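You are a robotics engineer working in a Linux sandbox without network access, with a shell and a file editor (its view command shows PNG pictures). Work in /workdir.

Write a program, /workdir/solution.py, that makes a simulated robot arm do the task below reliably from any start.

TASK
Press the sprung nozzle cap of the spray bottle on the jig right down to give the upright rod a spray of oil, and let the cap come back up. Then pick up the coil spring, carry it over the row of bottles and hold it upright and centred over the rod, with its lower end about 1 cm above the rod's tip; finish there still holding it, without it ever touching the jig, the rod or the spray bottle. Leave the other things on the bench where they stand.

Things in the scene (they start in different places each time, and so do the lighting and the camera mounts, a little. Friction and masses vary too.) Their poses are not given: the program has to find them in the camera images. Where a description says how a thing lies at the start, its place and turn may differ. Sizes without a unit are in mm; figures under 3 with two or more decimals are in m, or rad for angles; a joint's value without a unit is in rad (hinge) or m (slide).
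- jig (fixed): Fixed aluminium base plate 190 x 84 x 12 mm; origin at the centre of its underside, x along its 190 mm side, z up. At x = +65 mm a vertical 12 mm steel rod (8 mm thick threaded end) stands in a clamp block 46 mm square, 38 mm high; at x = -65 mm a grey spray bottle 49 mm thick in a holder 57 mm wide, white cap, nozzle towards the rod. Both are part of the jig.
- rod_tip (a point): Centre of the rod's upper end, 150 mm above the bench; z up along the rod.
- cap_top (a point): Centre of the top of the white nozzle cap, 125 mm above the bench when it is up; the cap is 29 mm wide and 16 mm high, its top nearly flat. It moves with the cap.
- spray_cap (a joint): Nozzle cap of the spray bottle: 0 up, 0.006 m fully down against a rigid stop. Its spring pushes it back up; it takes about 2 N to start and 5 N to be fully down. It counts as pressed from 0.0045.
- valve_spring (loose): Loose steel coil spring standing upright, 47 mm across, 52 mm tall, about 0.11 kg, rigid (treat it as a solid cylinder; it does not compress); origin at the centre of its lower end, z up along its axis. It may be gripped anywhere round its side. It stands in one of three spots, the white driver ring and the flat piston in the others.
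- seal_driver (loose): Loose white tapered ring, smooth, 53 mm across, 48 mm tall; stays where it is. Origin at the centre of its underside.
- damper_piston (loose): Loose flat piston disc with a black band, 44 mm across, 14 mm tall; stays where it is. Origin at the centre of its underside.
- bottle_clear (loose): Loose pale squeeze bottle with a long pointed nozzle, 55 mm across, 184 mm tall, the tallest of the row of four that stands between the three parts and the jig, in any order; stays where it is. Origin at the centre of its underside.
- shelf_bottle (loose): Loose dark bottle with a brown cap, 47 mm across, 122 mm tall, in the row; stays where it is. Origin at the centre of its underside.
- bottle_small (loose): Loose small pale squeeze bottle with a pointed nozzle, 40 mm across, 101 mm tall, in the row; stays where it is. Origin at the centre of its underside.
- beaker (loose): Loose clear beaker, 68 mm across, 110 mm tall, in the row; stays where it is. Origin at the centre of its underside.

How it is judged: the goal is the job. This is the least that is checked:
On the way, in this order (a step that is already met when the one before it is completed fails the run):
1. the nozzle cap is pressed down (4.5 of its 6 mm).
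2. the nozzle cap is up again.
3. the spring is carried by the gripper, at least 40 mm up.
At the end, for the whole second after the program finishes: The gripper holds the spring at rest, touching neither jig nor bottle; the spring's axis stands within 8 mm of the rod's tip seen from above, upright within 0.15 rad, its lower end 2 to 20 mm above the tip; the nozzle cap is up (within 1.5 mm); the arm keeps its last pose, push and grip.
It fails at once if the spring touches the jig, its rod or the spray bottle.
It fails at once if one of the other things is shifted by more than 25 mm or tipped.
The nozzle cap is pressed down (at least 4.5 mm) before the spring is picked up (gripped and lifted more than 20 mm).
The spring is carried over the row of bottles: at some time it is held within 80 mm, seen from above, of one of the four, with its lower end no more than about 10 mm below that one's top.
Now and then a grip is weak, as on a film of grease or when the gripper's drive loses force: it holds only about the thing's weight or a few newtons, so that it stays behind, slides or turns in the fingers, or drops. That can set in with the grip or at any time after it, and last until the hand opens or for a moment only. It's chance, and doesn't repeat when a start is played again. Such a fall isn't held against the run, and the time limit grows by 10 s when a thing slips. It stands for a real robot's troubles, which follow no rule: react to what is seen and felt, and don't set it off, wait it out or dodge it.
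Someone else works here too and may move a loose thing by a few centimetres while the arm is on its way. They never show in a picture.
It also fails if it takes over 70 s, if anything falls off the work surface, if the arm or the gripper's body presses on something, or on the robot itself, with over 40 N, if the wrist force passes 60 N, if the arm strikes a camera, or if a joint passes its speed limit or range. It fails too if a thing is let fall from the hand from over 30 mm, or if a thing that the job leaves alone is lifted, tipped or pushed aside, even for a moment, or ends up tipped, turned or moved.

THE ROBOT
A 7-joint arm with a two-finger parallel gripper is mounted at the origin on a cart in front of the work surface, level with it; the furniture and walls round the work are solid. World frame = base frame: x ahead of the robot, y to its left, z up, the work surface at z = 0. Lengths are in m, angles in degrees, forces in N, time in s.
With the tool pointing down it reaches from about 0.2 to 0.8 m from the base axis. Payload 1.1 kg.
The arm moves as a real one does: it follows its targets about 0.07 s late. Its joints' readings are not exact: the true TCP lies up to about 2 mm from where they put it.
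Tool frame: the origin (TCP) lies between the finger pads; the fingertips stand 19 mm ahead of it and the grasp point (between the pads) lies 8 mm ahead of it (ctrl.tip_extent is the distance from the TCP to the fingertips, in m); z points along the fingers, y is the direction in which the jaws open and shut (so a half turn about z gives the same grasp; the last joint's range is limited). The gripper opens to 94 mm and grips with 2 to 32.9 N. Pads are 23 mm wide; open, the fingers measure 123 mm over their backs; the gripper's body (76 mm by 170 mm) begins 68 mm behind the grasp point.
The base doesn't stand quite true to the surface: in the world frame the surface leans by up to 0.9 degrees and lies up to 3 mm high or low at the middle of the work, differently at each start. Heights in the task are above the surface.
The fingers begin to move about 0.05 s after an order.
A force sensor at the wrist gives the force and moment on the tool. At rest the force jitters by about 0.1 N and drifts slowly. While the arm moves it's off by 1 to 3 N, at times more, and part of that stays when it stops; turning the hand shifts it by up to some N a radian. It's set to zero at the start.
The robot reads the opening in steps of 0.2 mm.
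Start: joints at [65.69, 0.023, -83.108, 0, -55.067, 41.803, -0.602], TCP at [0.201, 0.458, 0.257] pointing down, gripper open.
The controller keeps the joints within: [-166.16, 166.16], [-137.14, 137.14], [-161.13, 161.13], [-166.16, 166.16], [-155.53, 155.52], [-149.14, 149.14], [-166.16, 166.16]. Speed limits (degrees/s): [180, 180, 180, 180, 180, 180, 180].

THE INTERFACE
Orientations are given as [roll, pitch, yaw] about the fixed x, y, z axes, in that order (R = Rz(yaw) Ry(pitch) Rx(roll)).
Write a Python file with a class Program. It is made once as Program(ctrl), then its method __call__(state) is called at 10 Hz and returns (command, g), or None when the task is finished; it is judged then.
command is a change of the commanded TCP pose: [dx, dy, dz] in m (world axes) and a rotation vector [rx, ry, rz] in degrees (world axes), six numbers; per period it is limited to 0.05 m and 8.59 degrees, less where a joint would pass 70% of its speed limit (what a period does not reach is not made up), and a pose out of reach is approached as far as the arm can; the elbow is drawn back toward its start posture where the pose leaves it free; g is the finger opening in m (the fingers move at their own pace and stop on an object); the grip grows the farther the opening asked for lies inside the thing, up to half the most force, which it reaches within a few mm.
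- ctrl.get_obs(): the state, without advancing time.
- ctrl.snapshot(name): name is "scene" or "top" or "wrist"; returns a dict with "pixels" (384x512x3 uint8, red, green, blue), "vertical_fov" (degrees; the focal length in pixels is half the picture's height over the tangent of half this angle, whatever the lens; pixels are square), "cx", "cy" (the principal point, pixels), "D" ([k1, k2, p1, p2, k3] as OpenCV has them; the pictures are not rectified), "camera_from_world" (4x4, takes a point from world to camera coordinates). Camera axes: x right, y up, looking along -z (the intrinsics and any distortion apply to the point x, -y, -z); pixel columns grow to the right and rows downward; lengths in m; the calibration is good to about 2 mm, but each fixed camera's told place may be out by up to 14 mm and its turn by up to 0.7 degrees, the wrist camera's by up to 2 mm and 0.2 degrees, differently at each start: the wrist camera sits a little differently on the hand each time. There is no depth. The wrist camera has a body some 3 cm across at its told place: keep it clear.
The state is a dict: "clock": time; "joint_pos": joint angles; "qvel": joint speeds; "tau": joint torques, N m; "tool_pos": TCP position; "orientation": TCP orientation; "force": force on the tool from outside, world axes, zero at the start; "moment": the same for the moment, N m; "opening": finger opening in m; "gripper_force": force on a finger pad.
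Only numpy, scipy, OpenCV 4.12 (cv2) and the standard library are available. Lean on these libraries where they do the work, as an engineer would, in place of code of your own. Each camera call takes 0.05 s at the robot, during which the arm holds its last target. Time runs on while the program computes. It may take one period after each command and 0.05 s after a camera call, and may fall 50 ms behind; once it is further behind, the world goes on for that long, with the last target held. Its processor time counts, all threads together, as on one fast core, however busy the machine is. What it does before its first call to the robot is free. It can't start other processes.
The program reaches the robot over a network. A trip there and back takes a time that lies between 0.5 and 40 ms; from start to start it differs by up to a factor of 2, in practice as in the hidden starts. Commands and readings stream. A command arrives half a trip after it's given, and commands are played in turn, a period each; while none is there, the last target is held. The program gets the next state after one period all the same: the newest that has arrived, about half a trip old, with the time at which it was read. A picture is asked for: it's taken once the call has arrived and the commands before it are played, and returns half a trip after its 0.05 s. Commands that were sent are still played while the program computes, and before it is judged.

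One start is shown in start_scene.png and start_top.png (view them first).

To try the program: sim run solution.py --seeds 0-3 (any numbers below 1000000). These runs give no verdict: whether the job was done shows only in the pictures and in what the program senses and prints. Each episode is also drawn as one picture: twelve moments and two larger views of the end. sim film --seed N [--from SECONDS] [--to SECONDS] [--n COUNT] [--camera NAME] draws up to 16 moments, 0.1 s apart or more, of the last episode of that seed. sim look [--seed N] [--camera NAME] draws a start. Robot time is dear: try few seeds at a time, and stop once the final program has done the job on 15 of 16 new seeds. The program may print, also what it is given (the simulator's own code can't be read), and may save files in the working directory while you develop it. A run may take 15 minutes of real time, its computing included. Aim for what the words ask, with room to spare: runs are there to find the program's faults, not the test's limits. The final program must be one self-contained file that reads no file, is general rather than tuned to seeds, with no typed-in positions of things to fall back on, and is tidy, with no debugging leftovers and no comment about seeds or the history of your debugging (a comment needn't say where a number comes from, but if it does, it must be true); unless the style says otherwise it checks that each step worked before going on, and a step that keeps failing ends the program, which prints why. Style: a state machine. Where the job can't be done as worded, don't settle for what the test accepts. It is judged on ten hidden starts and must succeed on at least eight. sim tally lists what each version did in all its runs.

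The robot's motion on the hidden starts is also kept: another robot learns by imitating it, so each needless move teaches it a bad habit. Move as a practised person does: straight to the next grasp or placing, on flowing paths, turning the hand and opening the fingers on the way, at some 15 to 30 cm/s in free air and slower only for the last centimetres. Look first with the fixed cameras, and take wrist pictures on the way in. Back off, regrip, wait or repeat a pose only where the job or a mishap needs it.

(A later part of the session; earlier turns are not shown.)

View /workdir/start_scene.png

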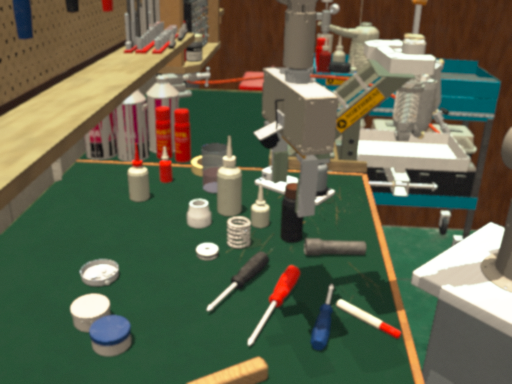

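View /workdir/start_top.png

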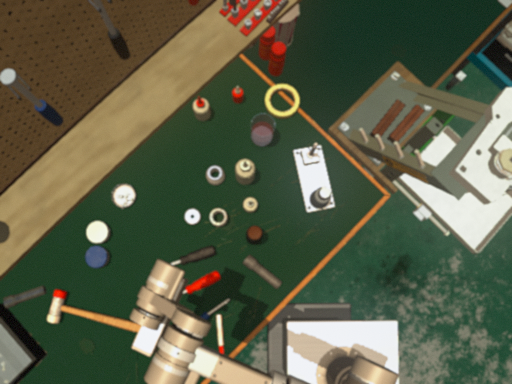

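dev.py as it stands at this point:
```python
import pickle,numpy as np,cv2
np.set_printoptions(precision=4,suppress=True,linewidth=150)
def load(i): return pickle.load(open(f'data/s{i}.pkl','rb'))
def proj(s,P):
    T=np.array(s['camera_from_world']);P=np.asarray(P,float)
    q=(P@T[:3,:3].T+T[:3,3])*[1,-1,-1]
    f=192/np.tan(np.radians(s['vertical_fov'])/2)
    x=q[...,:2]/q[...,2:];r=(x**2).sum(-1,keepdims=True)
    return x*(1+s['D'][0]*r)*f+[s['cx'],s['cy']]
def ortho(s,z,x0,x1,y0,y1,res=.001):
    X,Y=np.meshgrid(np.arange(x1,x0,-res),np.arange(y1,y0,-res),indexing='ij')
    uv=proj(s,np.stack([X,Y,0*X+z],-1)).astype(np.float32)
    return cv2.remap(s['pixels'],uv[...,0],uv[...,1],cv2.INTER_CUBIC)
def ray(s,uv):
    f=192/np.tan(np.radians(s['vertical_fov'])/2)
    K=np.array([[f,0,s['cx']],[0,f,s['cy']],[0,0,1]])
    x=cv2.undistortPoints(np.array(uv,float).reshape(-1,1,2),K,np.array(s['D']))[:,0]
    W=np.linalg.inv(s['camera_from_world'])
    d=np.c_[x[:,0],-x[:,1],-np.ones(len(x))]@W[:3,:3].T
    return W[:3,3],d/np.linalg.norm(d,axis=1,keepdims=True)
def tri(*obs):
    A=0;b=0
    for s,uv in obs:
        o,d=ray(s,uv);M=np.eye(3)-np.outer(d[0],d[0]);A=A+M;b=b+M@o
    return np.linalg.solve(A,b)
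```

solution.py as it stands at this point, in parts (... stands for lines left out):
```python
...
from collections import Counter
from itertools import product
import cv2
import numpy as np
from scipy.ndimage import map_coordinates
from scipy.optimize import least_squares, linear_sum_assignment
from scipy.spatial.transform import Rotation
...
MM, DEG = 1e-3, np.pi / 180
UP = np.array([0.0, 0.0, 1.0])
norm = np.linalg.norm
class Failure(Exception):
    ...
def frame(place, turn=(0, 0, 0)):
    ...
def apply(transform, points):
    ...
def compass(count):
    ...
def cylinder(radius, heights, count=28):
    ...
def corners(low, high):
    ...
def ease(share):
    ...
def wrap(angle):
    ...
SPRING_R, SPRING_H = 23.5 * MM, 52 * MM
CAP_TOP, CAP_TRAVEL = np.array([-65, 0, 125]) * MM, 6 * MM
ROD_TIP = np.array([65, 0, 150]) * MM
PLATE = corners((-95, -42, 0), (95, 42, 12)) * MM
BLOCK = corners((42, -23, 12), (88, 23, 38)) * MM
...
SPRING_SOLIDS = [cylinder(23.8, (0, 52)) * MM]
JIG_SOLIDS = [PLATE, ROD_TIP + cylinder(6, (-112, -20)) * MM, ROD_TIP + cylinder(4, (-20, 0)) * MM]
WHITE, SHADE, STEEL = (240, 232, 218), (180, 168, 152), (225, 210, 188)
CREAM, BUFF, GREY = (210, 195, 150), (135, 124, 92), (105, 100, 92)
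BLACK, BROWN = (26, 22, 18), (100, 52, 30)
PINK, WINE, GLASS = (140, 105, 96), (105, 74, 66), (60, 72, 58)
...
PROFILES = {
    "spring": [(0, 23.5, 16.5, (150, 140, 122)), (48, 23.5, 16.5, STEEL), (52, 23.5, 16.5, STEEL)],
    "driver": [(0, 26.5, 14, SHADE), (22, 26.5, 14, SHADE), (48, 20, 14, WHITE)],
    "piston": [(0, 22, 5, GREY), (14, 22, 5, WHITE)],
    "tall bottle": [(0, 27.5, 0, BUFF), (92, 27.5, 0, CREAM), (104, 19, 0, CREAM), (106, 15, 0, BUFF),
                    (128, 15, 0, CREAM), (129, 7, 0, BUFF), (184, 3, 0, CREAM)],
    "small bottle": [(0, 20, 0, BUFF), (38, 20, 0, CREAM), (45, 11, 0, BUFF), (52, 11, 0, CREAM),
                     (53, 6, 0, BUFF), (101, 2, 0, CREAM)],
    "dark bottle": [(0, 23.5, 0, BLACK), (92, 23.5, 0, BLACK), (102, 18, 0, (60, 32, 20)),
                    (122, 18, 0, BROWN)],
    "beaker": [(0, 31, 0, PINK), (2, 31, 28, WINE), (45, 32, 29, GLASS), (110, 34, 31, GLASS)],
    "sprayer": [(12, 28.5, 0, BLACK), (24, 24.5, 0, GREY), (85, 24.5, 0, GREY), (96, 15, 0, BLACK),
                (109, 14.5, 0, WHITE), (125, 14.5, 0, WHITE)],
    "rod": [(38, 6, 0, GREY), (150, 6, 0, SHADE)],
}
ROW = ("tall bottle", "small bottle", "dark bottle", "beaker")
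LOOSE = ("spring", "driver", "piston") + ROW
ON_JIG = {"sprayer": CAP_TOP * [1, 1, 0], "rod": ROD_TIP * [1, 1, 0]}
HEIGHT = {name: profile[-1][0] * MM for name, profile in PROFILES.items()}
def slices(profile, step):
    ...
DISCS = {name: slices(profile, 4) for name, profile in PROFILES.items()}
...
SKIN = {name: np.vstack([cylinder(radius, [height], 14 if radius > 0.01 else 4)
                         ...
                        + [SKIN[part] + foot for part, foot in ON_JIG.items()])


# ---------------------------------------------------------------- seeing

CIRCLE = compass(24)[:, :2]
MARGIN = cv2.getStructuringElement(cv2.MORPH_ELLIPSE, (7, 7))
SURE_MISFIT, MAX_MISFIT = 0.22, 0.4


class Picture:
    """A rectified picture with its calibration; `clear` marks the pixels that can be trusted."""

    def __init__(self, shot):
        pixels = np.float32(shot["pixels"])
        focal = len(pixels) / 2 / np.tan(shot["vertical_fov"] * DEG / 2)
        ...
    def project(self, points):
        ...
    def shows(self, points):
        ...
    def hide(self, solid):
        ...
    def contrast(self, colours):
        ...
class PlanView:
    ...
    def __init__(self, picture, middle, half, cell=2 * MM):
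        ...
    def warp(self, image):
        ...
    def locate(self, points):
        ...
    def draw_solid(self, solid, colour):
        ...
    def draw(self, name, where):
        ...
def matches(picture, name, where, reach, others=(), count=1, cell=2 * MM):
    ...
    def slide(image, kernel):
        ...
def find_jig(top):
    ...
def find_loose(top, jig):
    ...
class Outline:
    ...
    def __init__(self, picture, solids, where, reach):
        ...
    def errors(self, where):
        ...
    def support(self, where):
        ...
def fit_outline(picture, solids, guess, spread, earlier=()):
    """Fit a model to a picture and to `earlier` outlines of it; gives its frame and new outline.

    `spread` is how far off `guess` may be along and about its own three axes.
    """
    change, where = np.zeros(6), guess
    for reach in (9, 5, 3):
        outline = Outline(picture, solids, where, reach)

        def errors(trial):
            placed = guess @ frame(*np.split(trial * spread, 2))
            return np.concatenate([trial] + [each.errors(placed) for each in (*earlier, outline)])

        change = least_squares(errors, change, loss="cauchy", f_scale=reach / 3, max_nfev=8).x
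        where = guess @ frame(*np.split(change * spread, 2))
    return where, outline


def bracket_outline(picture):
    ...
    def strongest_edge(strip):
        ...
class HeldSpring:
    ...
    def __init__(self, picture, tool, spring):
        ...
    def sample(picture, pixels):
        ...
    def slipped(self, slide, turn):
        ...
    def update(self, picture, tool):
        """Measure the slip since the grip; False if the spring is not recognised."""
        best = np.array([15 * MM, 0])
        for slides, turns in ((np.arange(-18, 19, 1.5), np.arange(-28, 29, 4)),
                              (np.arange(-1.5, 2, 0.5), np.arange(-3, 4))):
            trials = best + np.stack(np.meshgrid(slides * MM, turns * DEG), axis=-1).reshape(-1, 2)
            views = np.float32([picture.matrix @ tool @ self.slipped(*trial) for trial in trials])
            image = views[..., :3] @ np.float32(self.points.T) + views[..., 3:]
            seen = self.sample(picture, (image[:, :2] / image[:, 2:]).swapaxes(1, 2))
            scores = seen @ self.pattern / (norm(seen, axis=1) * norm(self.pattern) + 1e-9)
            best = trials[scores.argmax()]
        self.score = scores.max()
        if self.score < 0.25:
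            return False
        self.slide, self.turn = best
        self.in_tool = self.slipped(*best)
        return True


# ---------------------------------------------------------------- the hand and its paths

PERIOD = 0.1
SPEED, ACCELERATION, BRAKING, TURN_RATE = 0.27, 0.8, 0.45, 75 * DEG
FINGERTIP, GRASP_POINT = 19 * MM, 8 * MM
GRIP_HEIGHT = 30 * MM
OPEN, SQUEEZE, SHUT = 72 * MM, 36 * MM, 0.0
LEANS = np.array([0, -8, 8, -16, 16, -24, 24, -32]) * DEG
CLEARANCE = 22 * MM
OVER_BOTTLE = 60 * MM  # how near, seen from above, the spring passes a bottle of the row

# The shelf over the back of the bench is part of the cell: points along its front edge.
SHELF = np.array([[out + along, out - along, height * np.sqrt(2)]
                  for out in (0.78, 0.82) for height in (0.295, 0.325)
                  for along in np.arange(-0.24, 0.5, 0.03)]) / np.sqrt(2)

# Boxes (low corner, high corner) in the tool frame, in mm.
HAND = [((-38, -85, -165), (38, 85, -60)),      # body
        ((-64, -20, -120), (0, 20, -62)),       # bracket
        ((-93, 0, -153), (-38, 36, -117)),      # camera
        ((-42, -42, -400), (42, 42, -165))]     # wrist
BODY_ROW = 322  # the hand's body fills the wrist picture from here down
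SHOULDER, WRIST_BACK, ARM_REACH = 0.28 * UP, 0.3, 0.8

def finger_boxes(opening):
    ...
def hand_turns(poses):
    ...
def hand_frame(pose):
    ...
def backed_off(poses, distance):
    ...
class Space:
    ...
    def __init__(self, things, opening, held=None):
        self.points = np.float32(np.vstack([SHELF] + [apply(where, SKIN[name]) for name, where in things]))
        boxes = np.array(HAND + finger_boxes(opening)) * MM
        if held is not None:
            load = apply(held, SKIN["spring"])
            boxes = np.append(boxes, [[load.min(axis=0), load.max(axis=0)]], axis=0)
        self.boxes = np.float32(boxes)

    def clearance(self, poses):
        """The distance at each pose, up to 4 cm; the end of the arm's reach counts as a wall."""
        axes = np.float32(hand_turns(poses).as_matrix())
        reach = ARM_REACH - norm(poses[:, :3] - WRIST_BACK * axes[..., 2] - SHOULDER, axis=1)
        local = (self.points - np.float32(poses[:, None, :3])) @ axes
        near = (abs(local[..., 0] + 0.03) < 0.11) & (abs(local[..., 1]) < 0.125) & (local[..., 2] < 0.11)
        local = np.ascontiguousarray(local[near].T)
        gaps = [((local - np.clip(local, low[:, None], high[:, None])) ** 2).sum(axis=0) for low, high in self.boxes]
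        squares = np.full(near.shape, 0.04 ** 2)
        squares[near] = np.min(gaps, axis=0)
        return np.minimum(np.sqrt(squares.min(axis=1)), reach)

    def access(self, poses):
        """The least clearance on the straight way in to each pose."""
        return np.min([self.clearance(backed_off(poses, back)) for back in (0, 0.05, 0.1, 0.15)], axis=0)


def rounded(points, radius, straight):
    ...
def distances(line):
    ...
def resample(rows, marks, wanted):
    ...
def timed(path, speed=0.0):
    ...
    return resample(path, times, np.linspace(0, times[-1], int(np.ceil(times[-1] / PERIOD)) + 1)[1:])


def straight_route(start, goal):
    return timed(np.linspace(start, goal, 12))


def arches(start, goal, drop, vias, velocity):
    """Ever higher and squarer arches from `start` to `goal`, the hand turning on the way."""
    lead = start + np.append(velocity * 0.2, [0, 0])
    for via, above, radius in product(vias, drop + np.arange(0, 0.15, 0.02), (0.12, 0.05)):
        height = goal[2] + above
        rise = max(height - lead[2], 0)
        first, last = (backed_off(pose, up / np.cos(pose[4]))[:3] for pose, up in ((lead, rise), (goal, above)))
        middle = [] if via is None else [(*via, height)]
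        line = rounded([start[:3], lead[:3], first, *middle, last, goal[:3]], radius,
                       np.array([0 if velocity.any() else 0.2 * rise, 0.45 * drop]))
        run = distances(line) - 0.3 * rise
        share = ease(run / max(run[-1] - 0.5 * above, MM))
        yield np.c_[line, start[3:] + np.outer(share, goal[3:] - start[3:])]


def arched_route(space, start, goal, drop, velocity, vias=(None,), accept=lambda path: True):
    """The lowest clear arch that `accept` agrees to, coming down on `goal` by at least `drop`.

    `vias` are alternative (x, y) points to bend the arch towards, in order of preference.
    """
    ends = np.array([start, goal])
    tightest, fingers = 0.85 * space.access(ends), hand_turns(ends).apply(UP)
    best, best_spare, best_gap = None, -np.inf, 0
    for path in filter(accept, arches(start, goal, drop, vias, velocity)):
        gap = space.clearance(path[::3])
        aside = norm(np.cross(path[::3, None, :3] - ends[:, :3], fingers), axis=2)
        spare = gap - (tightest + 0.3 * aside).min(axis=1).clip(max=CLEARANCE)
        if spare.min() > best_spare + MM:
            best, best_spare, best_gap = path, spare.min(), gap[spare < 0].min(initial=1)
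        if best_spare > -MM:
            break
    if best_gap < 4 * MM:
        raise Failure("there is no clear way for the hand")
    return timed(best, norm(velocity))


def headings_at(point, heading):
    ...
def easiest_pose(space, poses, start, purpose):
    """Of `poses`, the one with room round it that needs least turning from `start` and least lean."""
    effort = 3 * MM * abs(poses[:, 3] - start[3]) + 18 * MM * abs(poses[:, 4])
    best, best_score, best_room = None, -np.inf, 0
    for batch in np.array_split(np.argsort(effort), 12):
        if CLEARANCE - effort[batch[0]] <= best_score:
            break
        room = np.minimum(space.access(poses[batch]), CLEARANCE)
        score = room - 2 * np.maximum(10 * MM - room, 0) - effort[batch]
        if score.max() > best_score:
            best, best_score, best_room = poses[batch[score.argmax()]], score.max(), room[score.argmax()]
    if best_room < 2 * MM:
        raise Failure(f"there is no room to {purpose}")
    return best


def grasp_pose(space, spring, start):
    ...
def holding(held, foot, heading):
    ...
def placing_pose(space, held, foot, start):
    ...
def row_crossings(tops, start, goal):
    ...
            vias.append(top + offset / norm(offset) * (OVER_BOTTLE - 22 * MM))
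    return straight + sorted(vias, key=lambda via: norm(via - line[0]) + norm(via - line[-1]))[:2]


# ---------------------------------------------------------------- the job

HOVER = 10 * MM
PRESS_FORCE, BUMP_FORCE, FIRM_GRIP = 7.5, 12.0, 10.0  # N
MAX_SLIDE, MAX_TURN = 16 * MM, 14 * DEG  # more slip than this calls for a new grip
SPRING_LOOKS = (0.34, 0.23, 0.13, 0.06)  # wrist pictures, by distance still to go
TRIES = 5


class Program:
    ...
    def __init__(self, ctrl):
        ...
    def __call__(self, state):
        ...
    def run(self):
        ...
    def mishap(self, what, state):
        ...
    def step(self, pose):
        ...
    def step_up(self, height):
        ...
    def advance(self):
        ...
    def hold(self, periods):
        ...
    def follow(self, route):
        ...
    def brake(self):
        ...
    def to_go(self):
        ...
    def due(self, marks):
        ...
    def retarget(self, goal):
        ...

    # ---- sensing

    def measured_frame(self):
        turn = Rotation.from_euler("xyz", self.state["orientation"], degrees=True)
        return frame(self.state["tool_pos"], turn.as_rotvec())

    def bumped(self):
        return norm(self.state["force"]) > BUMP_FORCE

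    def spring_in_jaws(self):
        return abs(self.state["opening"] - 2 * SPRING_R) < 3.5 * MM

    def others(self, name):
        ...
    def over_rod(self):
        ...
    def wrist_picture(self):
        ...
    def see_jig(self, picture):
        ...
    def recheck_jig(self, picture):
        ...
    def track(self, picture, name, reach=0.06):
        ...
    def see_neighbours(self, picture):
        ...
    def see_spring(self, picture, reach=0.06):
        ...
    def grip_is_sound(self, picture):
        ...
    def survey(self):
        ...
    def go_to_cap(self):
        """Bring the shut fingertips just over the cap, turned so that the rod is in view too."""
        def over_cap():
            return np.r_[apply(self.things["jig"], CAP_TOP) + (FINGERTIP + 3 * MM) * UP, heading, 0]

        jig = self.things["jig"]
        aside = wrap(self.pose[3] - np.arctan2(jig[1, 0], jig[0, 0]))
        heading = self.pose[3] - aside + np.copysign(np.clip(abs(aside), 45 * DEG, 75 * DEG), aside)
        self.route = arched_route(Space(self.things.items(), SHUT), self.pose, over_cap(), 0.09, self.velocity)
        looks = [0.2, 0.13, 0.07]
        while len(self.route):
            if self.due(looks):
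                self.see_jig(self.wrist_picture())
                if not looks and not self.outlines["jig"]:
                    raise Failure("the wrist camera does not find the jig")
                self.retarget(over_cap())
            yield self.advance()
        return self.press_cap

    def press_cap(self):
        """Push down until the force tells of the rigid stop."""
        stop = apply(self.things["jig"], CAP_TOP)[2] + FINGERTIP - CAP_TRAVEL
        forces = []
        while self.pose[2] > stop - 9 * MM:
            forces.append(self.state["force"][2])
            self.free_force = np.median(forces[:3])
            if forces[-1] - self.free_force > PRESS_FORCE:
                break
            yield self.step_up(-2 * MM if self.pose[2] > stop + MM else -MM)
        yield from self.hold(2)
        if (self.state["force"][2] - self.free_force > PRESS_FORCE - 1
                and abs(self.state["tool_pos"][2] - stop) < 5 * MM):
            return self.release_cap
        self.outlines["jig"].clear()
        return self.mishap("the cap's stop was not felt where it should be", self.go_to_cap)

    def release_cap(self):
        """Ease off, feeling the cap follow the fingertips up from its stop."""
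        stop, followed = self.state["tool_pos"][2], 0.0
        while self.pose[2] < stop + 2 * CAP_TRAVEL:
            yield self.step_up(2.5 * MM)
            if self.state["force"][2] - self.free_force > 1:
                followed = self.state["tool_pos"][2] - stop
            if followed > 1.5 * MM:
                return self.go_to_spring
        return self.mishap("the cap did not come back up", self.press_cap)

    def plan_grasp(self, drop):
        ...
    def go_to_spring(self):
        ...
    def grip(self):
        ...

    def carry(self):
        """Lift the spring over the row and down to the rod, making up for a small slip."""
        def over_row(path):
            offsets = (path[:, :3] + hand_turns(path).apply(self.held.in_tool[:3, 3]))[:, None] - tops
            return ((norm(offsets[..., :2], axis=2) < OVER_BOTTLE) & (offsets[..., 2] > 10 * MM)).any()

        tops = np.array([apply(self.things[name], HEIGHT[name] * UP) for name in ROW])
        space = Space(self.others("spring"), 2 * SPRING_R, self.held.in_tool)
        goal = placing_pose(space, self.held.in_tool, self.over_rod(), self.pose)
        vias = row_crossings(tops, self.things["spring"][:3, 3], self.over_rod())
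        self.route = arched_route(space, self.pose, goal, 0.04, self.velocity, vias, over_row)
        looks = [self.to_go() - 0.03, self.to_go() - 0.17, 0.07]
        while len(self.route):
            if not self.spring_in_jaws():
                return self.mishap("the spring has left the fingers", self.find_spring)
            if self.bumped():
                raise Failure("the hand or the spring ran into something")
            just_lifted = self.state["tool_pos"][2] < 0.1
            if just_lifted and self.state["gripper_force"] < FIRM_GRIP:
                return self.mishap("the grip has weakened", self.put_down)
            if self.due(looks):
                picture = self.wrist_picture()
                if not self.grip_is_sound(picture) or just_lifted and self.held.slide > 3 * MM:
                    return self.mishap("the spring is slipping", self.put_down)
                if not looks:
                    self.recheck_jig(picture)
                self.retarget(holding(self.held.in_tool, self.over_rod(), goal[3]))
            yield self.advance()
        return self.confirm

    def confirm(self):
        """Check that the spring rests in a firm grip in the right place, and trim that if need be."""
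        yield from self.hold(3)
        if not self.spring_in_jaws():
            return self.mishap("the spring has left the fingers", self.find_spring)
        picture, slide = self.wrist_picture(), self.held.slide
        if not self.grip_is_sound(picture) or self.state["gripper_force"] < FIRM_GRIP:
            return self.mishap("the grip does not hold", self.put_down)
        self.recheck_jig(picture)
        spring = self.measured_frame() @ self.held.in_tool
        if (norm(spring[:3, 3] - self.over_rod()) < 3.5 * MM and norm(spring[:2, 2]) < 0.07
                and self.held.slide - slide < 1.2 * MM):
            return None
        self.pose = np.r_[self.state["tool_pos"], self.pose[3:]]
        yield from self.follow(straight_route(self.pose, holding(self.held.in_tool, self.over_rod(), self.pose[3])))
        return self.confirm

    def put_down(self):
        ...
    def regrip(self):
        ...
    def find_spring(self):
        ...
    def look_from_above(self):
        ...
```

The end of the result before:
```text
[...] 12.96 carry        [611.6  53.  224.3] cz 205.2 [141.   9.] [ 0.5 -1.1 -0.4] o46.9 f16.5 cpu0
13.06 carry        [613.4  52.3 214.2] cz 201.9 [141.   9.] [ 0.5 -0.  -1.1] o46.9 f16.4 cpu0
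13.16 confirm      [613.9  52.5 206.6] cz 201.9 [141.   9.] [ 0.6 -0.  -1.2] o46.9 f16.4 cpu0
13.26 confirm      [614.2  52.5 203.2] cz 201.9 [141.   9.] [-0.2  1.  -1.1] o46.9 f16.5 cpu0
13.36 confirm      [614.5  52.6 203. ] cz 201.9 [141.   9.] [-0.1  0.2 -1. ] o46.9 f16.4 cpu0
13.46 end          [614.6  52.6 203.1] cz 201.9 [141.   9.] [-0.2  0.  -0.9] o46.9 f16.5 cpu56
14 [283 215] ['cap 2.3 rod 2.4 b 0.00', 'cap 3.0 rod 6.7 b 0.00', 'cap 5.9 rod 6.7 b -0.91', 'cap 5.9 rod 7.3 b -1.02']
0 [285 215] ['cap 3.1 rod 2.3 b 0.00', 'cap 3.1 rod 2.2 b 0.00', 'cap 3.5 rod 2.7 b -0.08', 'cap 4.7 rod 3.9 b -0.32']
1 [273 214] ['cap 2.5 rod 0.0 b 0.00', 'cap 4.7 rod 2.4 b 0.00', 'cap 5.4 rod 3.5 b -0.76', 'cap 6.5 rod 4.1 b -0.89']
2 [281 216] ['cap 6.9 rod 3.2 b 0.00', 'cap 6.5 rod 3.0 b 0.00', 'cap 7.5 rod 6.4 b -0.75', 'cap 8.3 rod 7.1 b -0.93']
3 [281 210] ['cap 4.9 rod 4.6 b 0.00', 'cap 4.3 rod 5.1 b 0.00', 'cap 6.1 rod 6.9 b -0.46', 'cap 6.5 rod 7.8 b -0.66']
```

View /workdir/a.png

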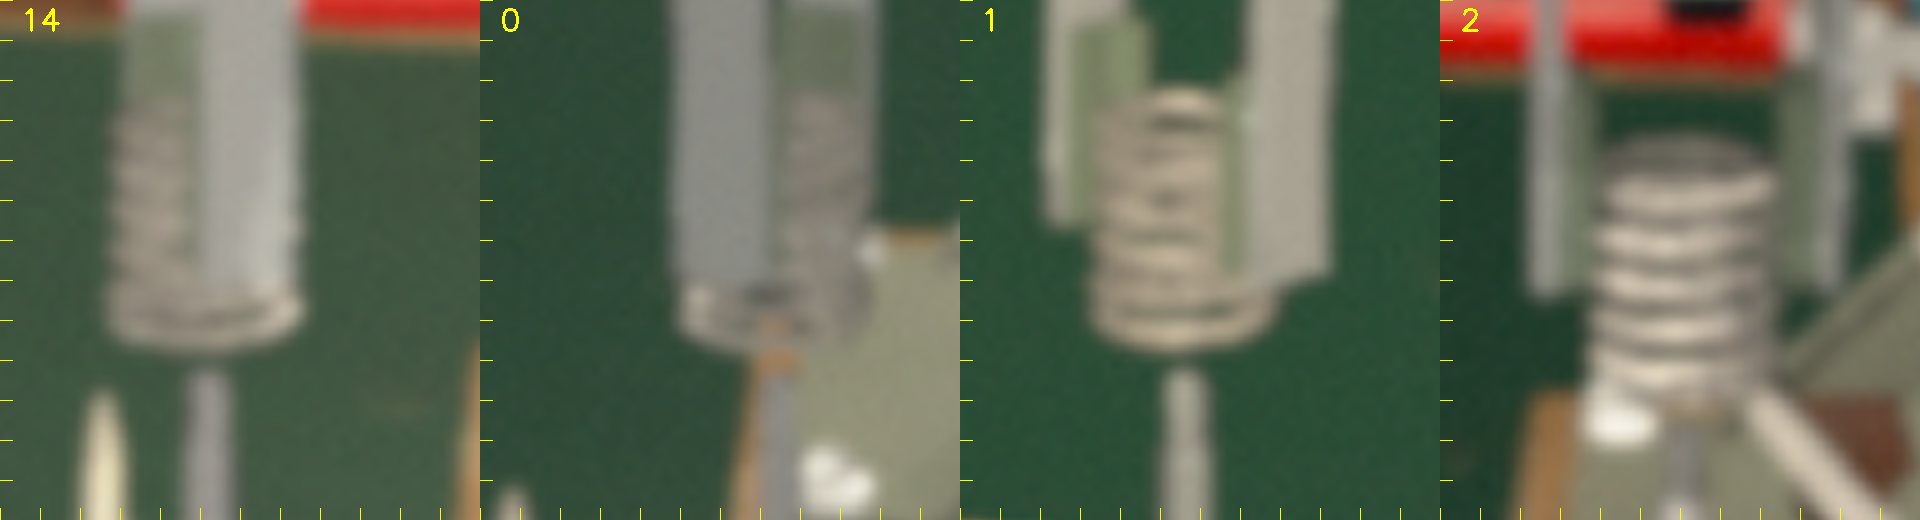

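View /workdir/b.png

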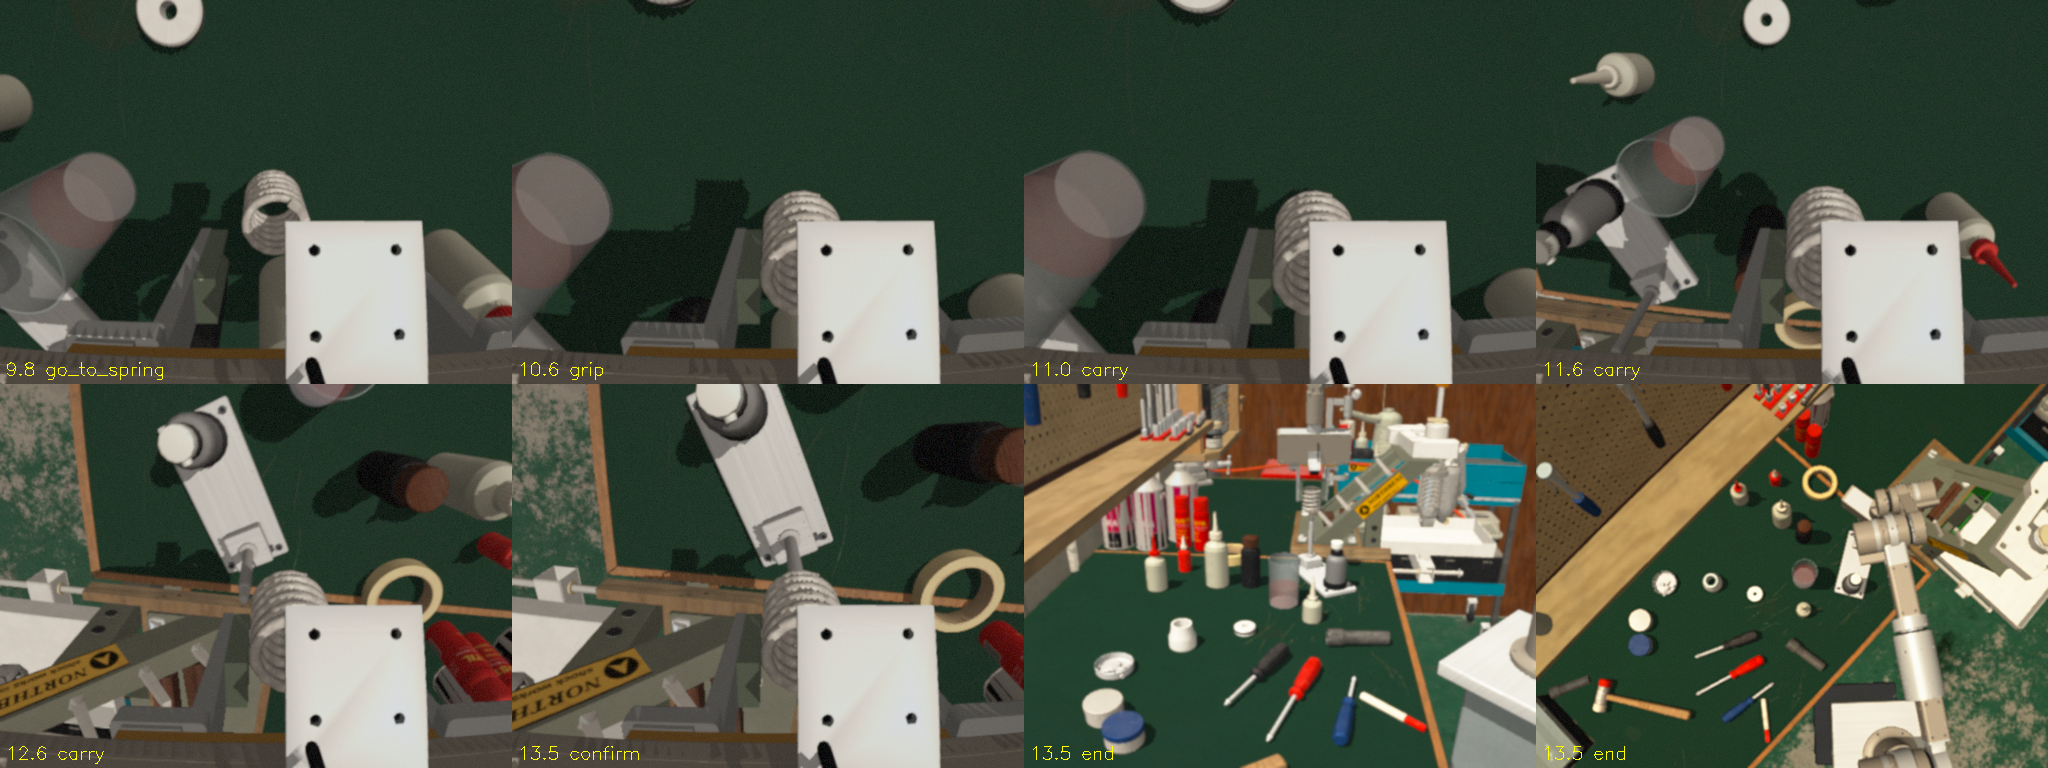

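```bash
cd /workdir; cat > ed.py <<'E'
def edit(f,*pairs):
    s=open(f).read()
    for p in pairs:
        if len(p)==2: assert s.count(p[0])==1,(s.count(p[0]),p[0]); s=s.replace(*p)
        else: a=s.index(p[0]);b=s.index(p[1],a); s=s[:a]+p[2]+s[b:]
    open(f,'w').write(s)
E
python3 - <<'E'
from ed import edit
edit('p1.py',("            return np.concatenate([trial]","        where = guess @ frame(*np.split(change",'''            pixels = np.concatenate([each.errors(placed) for each in (*earlier, outline)])
            return np.r_[trial, EDGE_WEIGHT * reach / 3 * np.arctan(pixels * 3 / reach)]

        change = least_squares(errors, change, max_nfev=8).x
'''),
("SURE_MISFIT, MAX_MISFIT = 0.22, 0.4\n","SURE_MISFIT, MAX_MISFIT = 0.22, 0.4\nEDGE_WEIGHT = 0.5  # per pixel; low because neighbouring edge points err together\n"))
edit('p2.py',("        boxes = np.array(HAND","    def clearance",'''        self.boxes = np.float32(HAND + finger_boxes(opening)) * np.float32(MM)
        self.held = held

'''),
("        squares = np.full(",'''        if self.held is not None:
            x, y, z = apply(np.linalg.inv(self.held), local.T).T
            gaps.append((np.hypot(x, y) - SPRING_R).clip(0) ** 2 + (z - z.clip(0, SPRING_H)) ** 2)
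        squares = np.full('''),
("(0, 0.05, 0.1, 0.15)","(0, 0.035, 0.07)"),
("(-38, -85, -165)","(-38, -85, -160)"),("(42, 42, -165)","(42, 42, -160)"),
("def arches(","def arched_route",'''def arches(start, goal, drop, vias, velocity):
    """Ever higher arches from `start` to `goal`, the hand turning on the way.

    At each height they are round, square (past tall neighbours) or sloping (under the shelf).
    """
    def flank(pose, towards):
        rise, ahead = max(height - pose[2], 0), np.append(towards[:2] - pose[:2], 0)
        knee, top = (backed_off(pose, up / np.cos(pose[4]))[:3] for up in (0.07, rise))
        return [knee, top + ahead * min(0.4, (rise - 0.07) / (norm(ahead) + MM))] if sloping and rise > 0.09 else [top]

    lead = start + np.append(velocity * 0.2, [0, 0])
    shapes = ((0.12, False), (0.05, False), (0.12, True))
    for via, above, (radius, sloping) in product(vias, drop + np.arange(0, 0.15, 0.02), shapes):
        height = goal[2] + above
        middle = [] if via is None else [np.append(via, height)]
        out, back = flank(lead, (middle + [goal])[0]), flank(goal, (middle + [lead])[0])
        straight = np.array([0.2 * max(height - lead[2], 0), 0.45 * drop])
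        line = rounded([start[:3], lead[:3], *out, *middle, *back[::-1], goal[:3]], radius,
                       straight * [not velocity.any(), 1])
        run = distances(line) - straight[0]
        share = ease(run / max(run[-1] - 0.5 * above, MM))
        yield np.c_[line, start[3:] + np.outer(share, goal[3:] - start[3:])]


'''),
("    effort = 3 * MM","    if best_room <",'''    def worth(room):
        return np.interp(room / MM, (0, 10, 15, 22), (-25, 0, 4, 6))

    effort = 3 * abs(poses[:, 3] - start[3]) + 18 * abs(poses[:, 4])
    best, best_score, best_room = None, -np.inf, 0
    for batch in np.array_split(np.argsort(effort), 12):
        if worth(np.inf) - effort[batch[0]] <= best_score:
            break
        room = space.access(poses[batch])
        score = worth(room) - effort[batch]
        if score.max() > best_score:
            best, best_score, best_room = poses[batch[score.argmax()]], score.max(), room[score.argmax()]
'''))
edit('p3.py',("    def press_cap","    def release_cap",'''    def press_cap(self):
        """Push down, slower once in touch, until the force tells of the rigid stop."""
        lowest = apply(self.things["jig"], CAP_TOP)[2] + FINGERTIP - CAP_TRAVEL - 13 * MM
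        forces, last_free = [], self.state["tool_pos"][2]
        while self.pose[2] > lowest:
            forces.append(self.state["force"][2])
            self.free_force = np.median(forces[:3])
            if self.push() > PRESS_FORCE:
                break
            if self.push() < TOUCH_FORCE:
                last_free = self.state["tool_pos"][2]
            yield self.step_up(-2 * MM if self.push() < TOUCH_FORCE else -MM)
        yield from self.hold(2)
        if self.push() > PRESS_FORCE - 1 and last_free - self.state["tool_pos"][2] > 0.75 * CAP_TRAVEL:
            return self.release_cap
        self.outlines["jig"].clear()
        return self.mishap("the cap was not felt to go down to its stop", self.go_to_cap)

'''),
("        stop, followed =","        return self.mishap(\"the cap did not",'''        stop = self.state["tool_pos"][2]
        while self.pose[2] < stop + 2 * CAP_TRAVEL:
            yield self.step_up(2.5 * MM)
            if self.push() > TOUCH_FORCE and self.state["tool_pos"][2] > stop + 1.5 * MM:
                return self.go_to_spring
'''),
("    def bumped(self):",'''    def push(self):
        return self.state["force"][2] - self.free_force

    def bumped(self):'''),
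("PRESS_FORCE, BUMP_FORCE, FIRM_GRIP = 7.5, 12.0, 10.0  # N","TOUCH_FORCE, PRESS_FORCE, BUMP_FORCE = 1.3, 7.5, 12.0  # N, at the wrist\nFIRM_GRIP, FULL_GRIP = 10.0, 15.0  # N, on a pad"),
("(FINGERTIP + 3 * MM) * UP","(FINGERTIP + 2 * MM) * UP"),
("        self.recheck_jig(picture)\n        spring =","        spring ="),
("        tops = np.array([apply",'''        for gently in (1.5 * MM, 2.5 * MM):  # the joints break loose one after another
            yield self.step(backed_off(self.pose, gently))
        tops = np.array([apply'''),
("            if self.due(looks):\n                picture = self.wrist_picture()\n                if not self.grip","            faltered, weak = weak, self.state[\"gripper_force\"] < FULL_GRIP\n            if self.due(looks) or faltered:\n                picture = self.wrist_picture()\n                if not self.grip"),
("looks = [self.to_go() - 0.03, self.to_go() - 0.17, 0.07]","looks, weak = [self.to_go() - 0.03, self.to_go() - 0.17, 0.07], False"),
)
E
cat p1.py p2.py p3.py > solution.py
cat > plantest.py <<'E'
from dev import load
from solution import *
import time
rng=np.random.default_rng(0);res=[]
RAD={n:PROFILES[n][0][1]*MM for n in LOOSE}
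for i in range(16):
  top=Picture(load(i)['top']);j=find_jig(top);T=find_loose(top,j);T['jig']=j;sp0=T.pop('spring')
  for k in range(12):
    a=rng.uniform(0,7);sp=frame(np.array([np.cos(a),np.sin(a),0])*rng.uniform(.015,.035)*(k>0))@sp0
    if min(norm((sp-T[n])[:2,3])-RAD[n] for n in LOOSE[1:])<.031 or (abs(apply(np.linalg.inv(j),sp[:3,3]))[:2]<[.125,.072]).all(): continue
    p=np.r_[apply(j,CAP_TOP)+.021*UP,62*DEG,0];S=Space(T.items(),OPEN);st='grasp'
    try:
        t=time.time();g=grasp_pose(S,sp,p);st='in';r=arched_route(S,p,g,.1,.025*UP);t1=time.time();room=S.access(g[None])[0];gap=S.clearance(r[4:]).min()
        held=np.linalg.inv(hand_frame(g))@sp;S=Space(T.items(),.047,held);rod=apply(j,ROD_TIP)+HOVER*UP;st='place';e=placing_pose(S,held,rod,g)
        tops=np.array([apply(T[n],HEIGHT[n]*UP) for n in ROW])
        def over_row(path):
            o=(path[:,:3]+hand_turns(path).apply(held[:3,3]))[:,None]-tops
            return ((norm(o[...,:2],axis=2)<OVER_BOTTLE)&(o[...,2]>10*MM)).any()
        st='carry';v=row_crossings(tops,sp[:3,3],rod);r2=arched_route(S,backed_off(g,.004),e,.04,-.025*hand_frame(g)[:3,2],v,over_row);t2=time.time();gap2=S.clearance(r2[:-4]).min()
        if k==0 or min(room,gap,gap2)<.007 or max(t1-t,t2-t1)>.1: print(i,k,(g[3:]/DEG).round(),(e[3:]/DEG).round(),'room %.0f gaps %.0f %.0f H %.2f %.2f'%(room/MM,gap/MM,gap2/MM,r[:,2].max(),r2[:,2].max()),len(r),len(r2),v[0] is None,'t %.2f %.2f'%(t1-t,t2-t1))
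        res.append(1)
    except Failure as f: print(i,k,'FAIL',st,f);res.append(0)
print(len(res),sum(res))
E
OMP_NUM_THREADS=1 python3 plantest.py
```

```text
0 0 [22.  0.] [22. -0.] room 9 gaps 9 11 H 0.24 0.24 23 22 True t 0.05 0.01
0 1 [12.  0.] [12. -0.] room 19 gaps 19 21 H 0.24 0.24 21 20 True t 0.02 0.14
0 2 FAIL carry there is no clear way for the hand
0 3 [12. 16.] [12. 16.] room 12 gaps 12 12 H 0.24 0.24 21 20 True t 0.03 0.11
0 7 [22.  8.] [22.  8.] room 18 gaps 18 11 H 0.24 0.24 21 20 True t 0.03 0.10
0 9 FAIL carry there is no clear way for the hand
0 10 [12.  0.] [12. -0.] room 21 gaps 21 21 H 0.24 0.24 21 20 True t 0.03 0.11
1 0 [92.  0.] [92. -0.] room 16 gaps 16 17 H 0.16 0.24 17 19 True t 0.01 0.01
1 1 FAIL carry there is no clear way for the hand
1 4 FAIL carry there is no clear way for the hand
1 7 [102.   0.] [102.  -0.] room 26 gaps 20 7 H 0.16 0.24 17 18 True t 0.03 0.11
1 11 [142.   0.] [142.  -0.] room 24 gaps 18 6 H 0.20 0.24 22 22 True t 0.04 0.10
2 0 [112.   0.] [112.  -0.] room 20 gaps 20 20 H 0.16 0.24 19 21 True t 0.01 0.01
2 2 [132.   0.] [132.  -0.] room 25 gaps 25 19 H 0.18 0.24 21 21 True t 0.01 0.11
2 5 [102.   0.] [102.  -0.] room 23 gaps 23 14 H 0.20 0.24 21 21 True t 0.02 0.11
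2 7 FAIL carry there is no clear way for the hand
2 8 [52.  0.] [52. -0.] room 21 gaps 21 20 H 0.16 0.24 20 22 True t 0.01 0.10
2 9 [92.  0.] [92. -0.] room 17 gaps 15 6 H 0.15 0.24 19 22 True t 0.03 0.11
2 11 [112.  24.] [112.  24.] room 12 gaps 12 17 H 0.16 0.24 20 21 True t 0.02 0.11
3 0 [92.  0.] [92. -0.] room 22 gaps 22 24 H 0.16 0.24 24 24 True t 0.01 0.01
3 8 FAIL carry there is no clear way for the hand
3 9 FAIL carry there is no clear way for the hand
3 10 FAIL carry there is no clear way for the hand
3 11 FAIL carry there is no clear way for the hand
4 0 [72.  0.] [72. -0.] room 22 gaps 22 30 H 0.18 0.24 23 27 True t 0.01 0.01
5 0 [62.  0.] [62. -0.] room 24 gaps 18 12 H 0.24 0.24 23 22 True t 0.03 0.11
5 1 [62. -8.] [62. -8.] room 24 gaps 24 18 H 0.24 0.24 23 23 True t 0.02 0.10
5 2 [72.  0.] [72. -0.] room 19 gaps 16 8 H 0.22 0.24 22 28 True t 0.03 0.10
5 3 FAIL carry there is no clear way for the hand
5 4 FAIL in there is no clear way for the hand
5 6 FAIL carry there is no clear way for the hand
5 7 [72.  0.] [72. -0.] room 17 gaps 17 13 H 0.22 0.24 22 23 True t 0.03 0.11
5 8 FAIL carry there is no clear way for the hand
5 9 FAIL in there is no clear way for the hand
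5 11 [62.  0.] [62. -0.] room 25 gaps 15 7 H 0.22 0.24 22 23 True t 0.03 0.10
6 0 [82.  0.] [82. -0.] room 6 gaps 6 6 H 0.15 0.24 12 19 False t 0.02 0.01
6 9 FAIL grasp there is no room to grip the spring
6 11 [2. 0.] [ 2. -0.] room 7 gaps 7 10 H 0.16 0.24 17 20 False t 0.02 0.01
7 0 [82.  0.] [82. -0.] room 15 gaps 15 21 H 0.22 0.24 21 24 True t 0.02 0.01
7 6 [62.  8.] [62.  8.] room 23 gaps 23 21 H 0.26 0.34 23 33 True t 0.02 0.11
8 0 [62.  0.] [62. -0.] room 30 gaps 18 12 H 0.26 0.24 27 23 True t 0.03 0.11
8 1 [62. -8.] [62. -8.] room 23 gaps 22 17 H 0.22 0.24 26 23 True t 0.03 0.11
8 2 [62. -8.] [62. -8.] room 24 gaps 23 16 H 0.20 0.24 25 23 True t 0.02 0.10
8 3 [62. -8.] [62. -8.] room 23 gaps 23 17 H 0.22 0.24 26 23 True t 0.03 0.10
8 4 [62.  0.] [62. -0.] room 26 gaps 18 11 H 0.24 0.24 27 23 True t 0.03 0.11
8 7 FAIL carry there is no clear way for the hand
8 9 [62. -8.] [62. -8.] room 24 gaps 25 20 H 0.22 0.24 26 25 True t 0.02 0.10
8 10 [62. -8.] [62. -8.] room 23 gaps 22 13 H 0.22 0.24 26 23 True t 0.03 0.10
8 11 [62. -8.] [62. -8.] room 23 gaps 22 20 H 0.22 0.24 25 23 True t 0.02 0.10
9 0 [62.  0.] [62. -0.] room 29 gaps 19 25 H 0.24 0.30 25 24 True t 0.03 0.02
10 0 [162.   0.] [152.  -0.] room 24 gaps 24 25 H 0.24 0.26 25 23 True t 0.02 0.01
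11 0 [52.  0.] [52. -0.] room 20 gaps 20 24 H 0.24 0.24 24 24 True t 0.02 0.01
12 0 [62.  0.] [62. -0.] room 25 gaps 25 29 H 0.18 0.24 15 21 False t 0.01 0.01
13 0 [82. -8.] [82. -8.] room 19 gaps 19 14 H 0.22 0.24 22 25 True t 0.02 0.10
13 1 FAIL carry there is no clear way for the hand
13 3 FAIL carry there is no clear way for the hand
13 5 FAIL carry there is no clear way for the hand
13 6 FAIL in there is no clear way for the hand
13 7 FAIL carry there is no clear way for the hand
13 8 FAIL carry there is no clear way for the hand
13 9 FAIL carry there is no clear way for the hand
13 10 FAIL carry there is no clear way for the hand
13 11 [ 32. -16.] [ 32. -16.] room 19 gaps 11 5 H 0.24 0.24 24 26 True t 0.03 0.10
14 0 [62.  0.] [62. -0.] room 32 gaps 32 35 H 0.18 0.26 22 26 True t 0.01 0.01
15 0 [62.  0.] [62. -0.] room 35 gaps 34 33 H 0.18 0.24 24 29 True t 0.01 0.01
182 158
```

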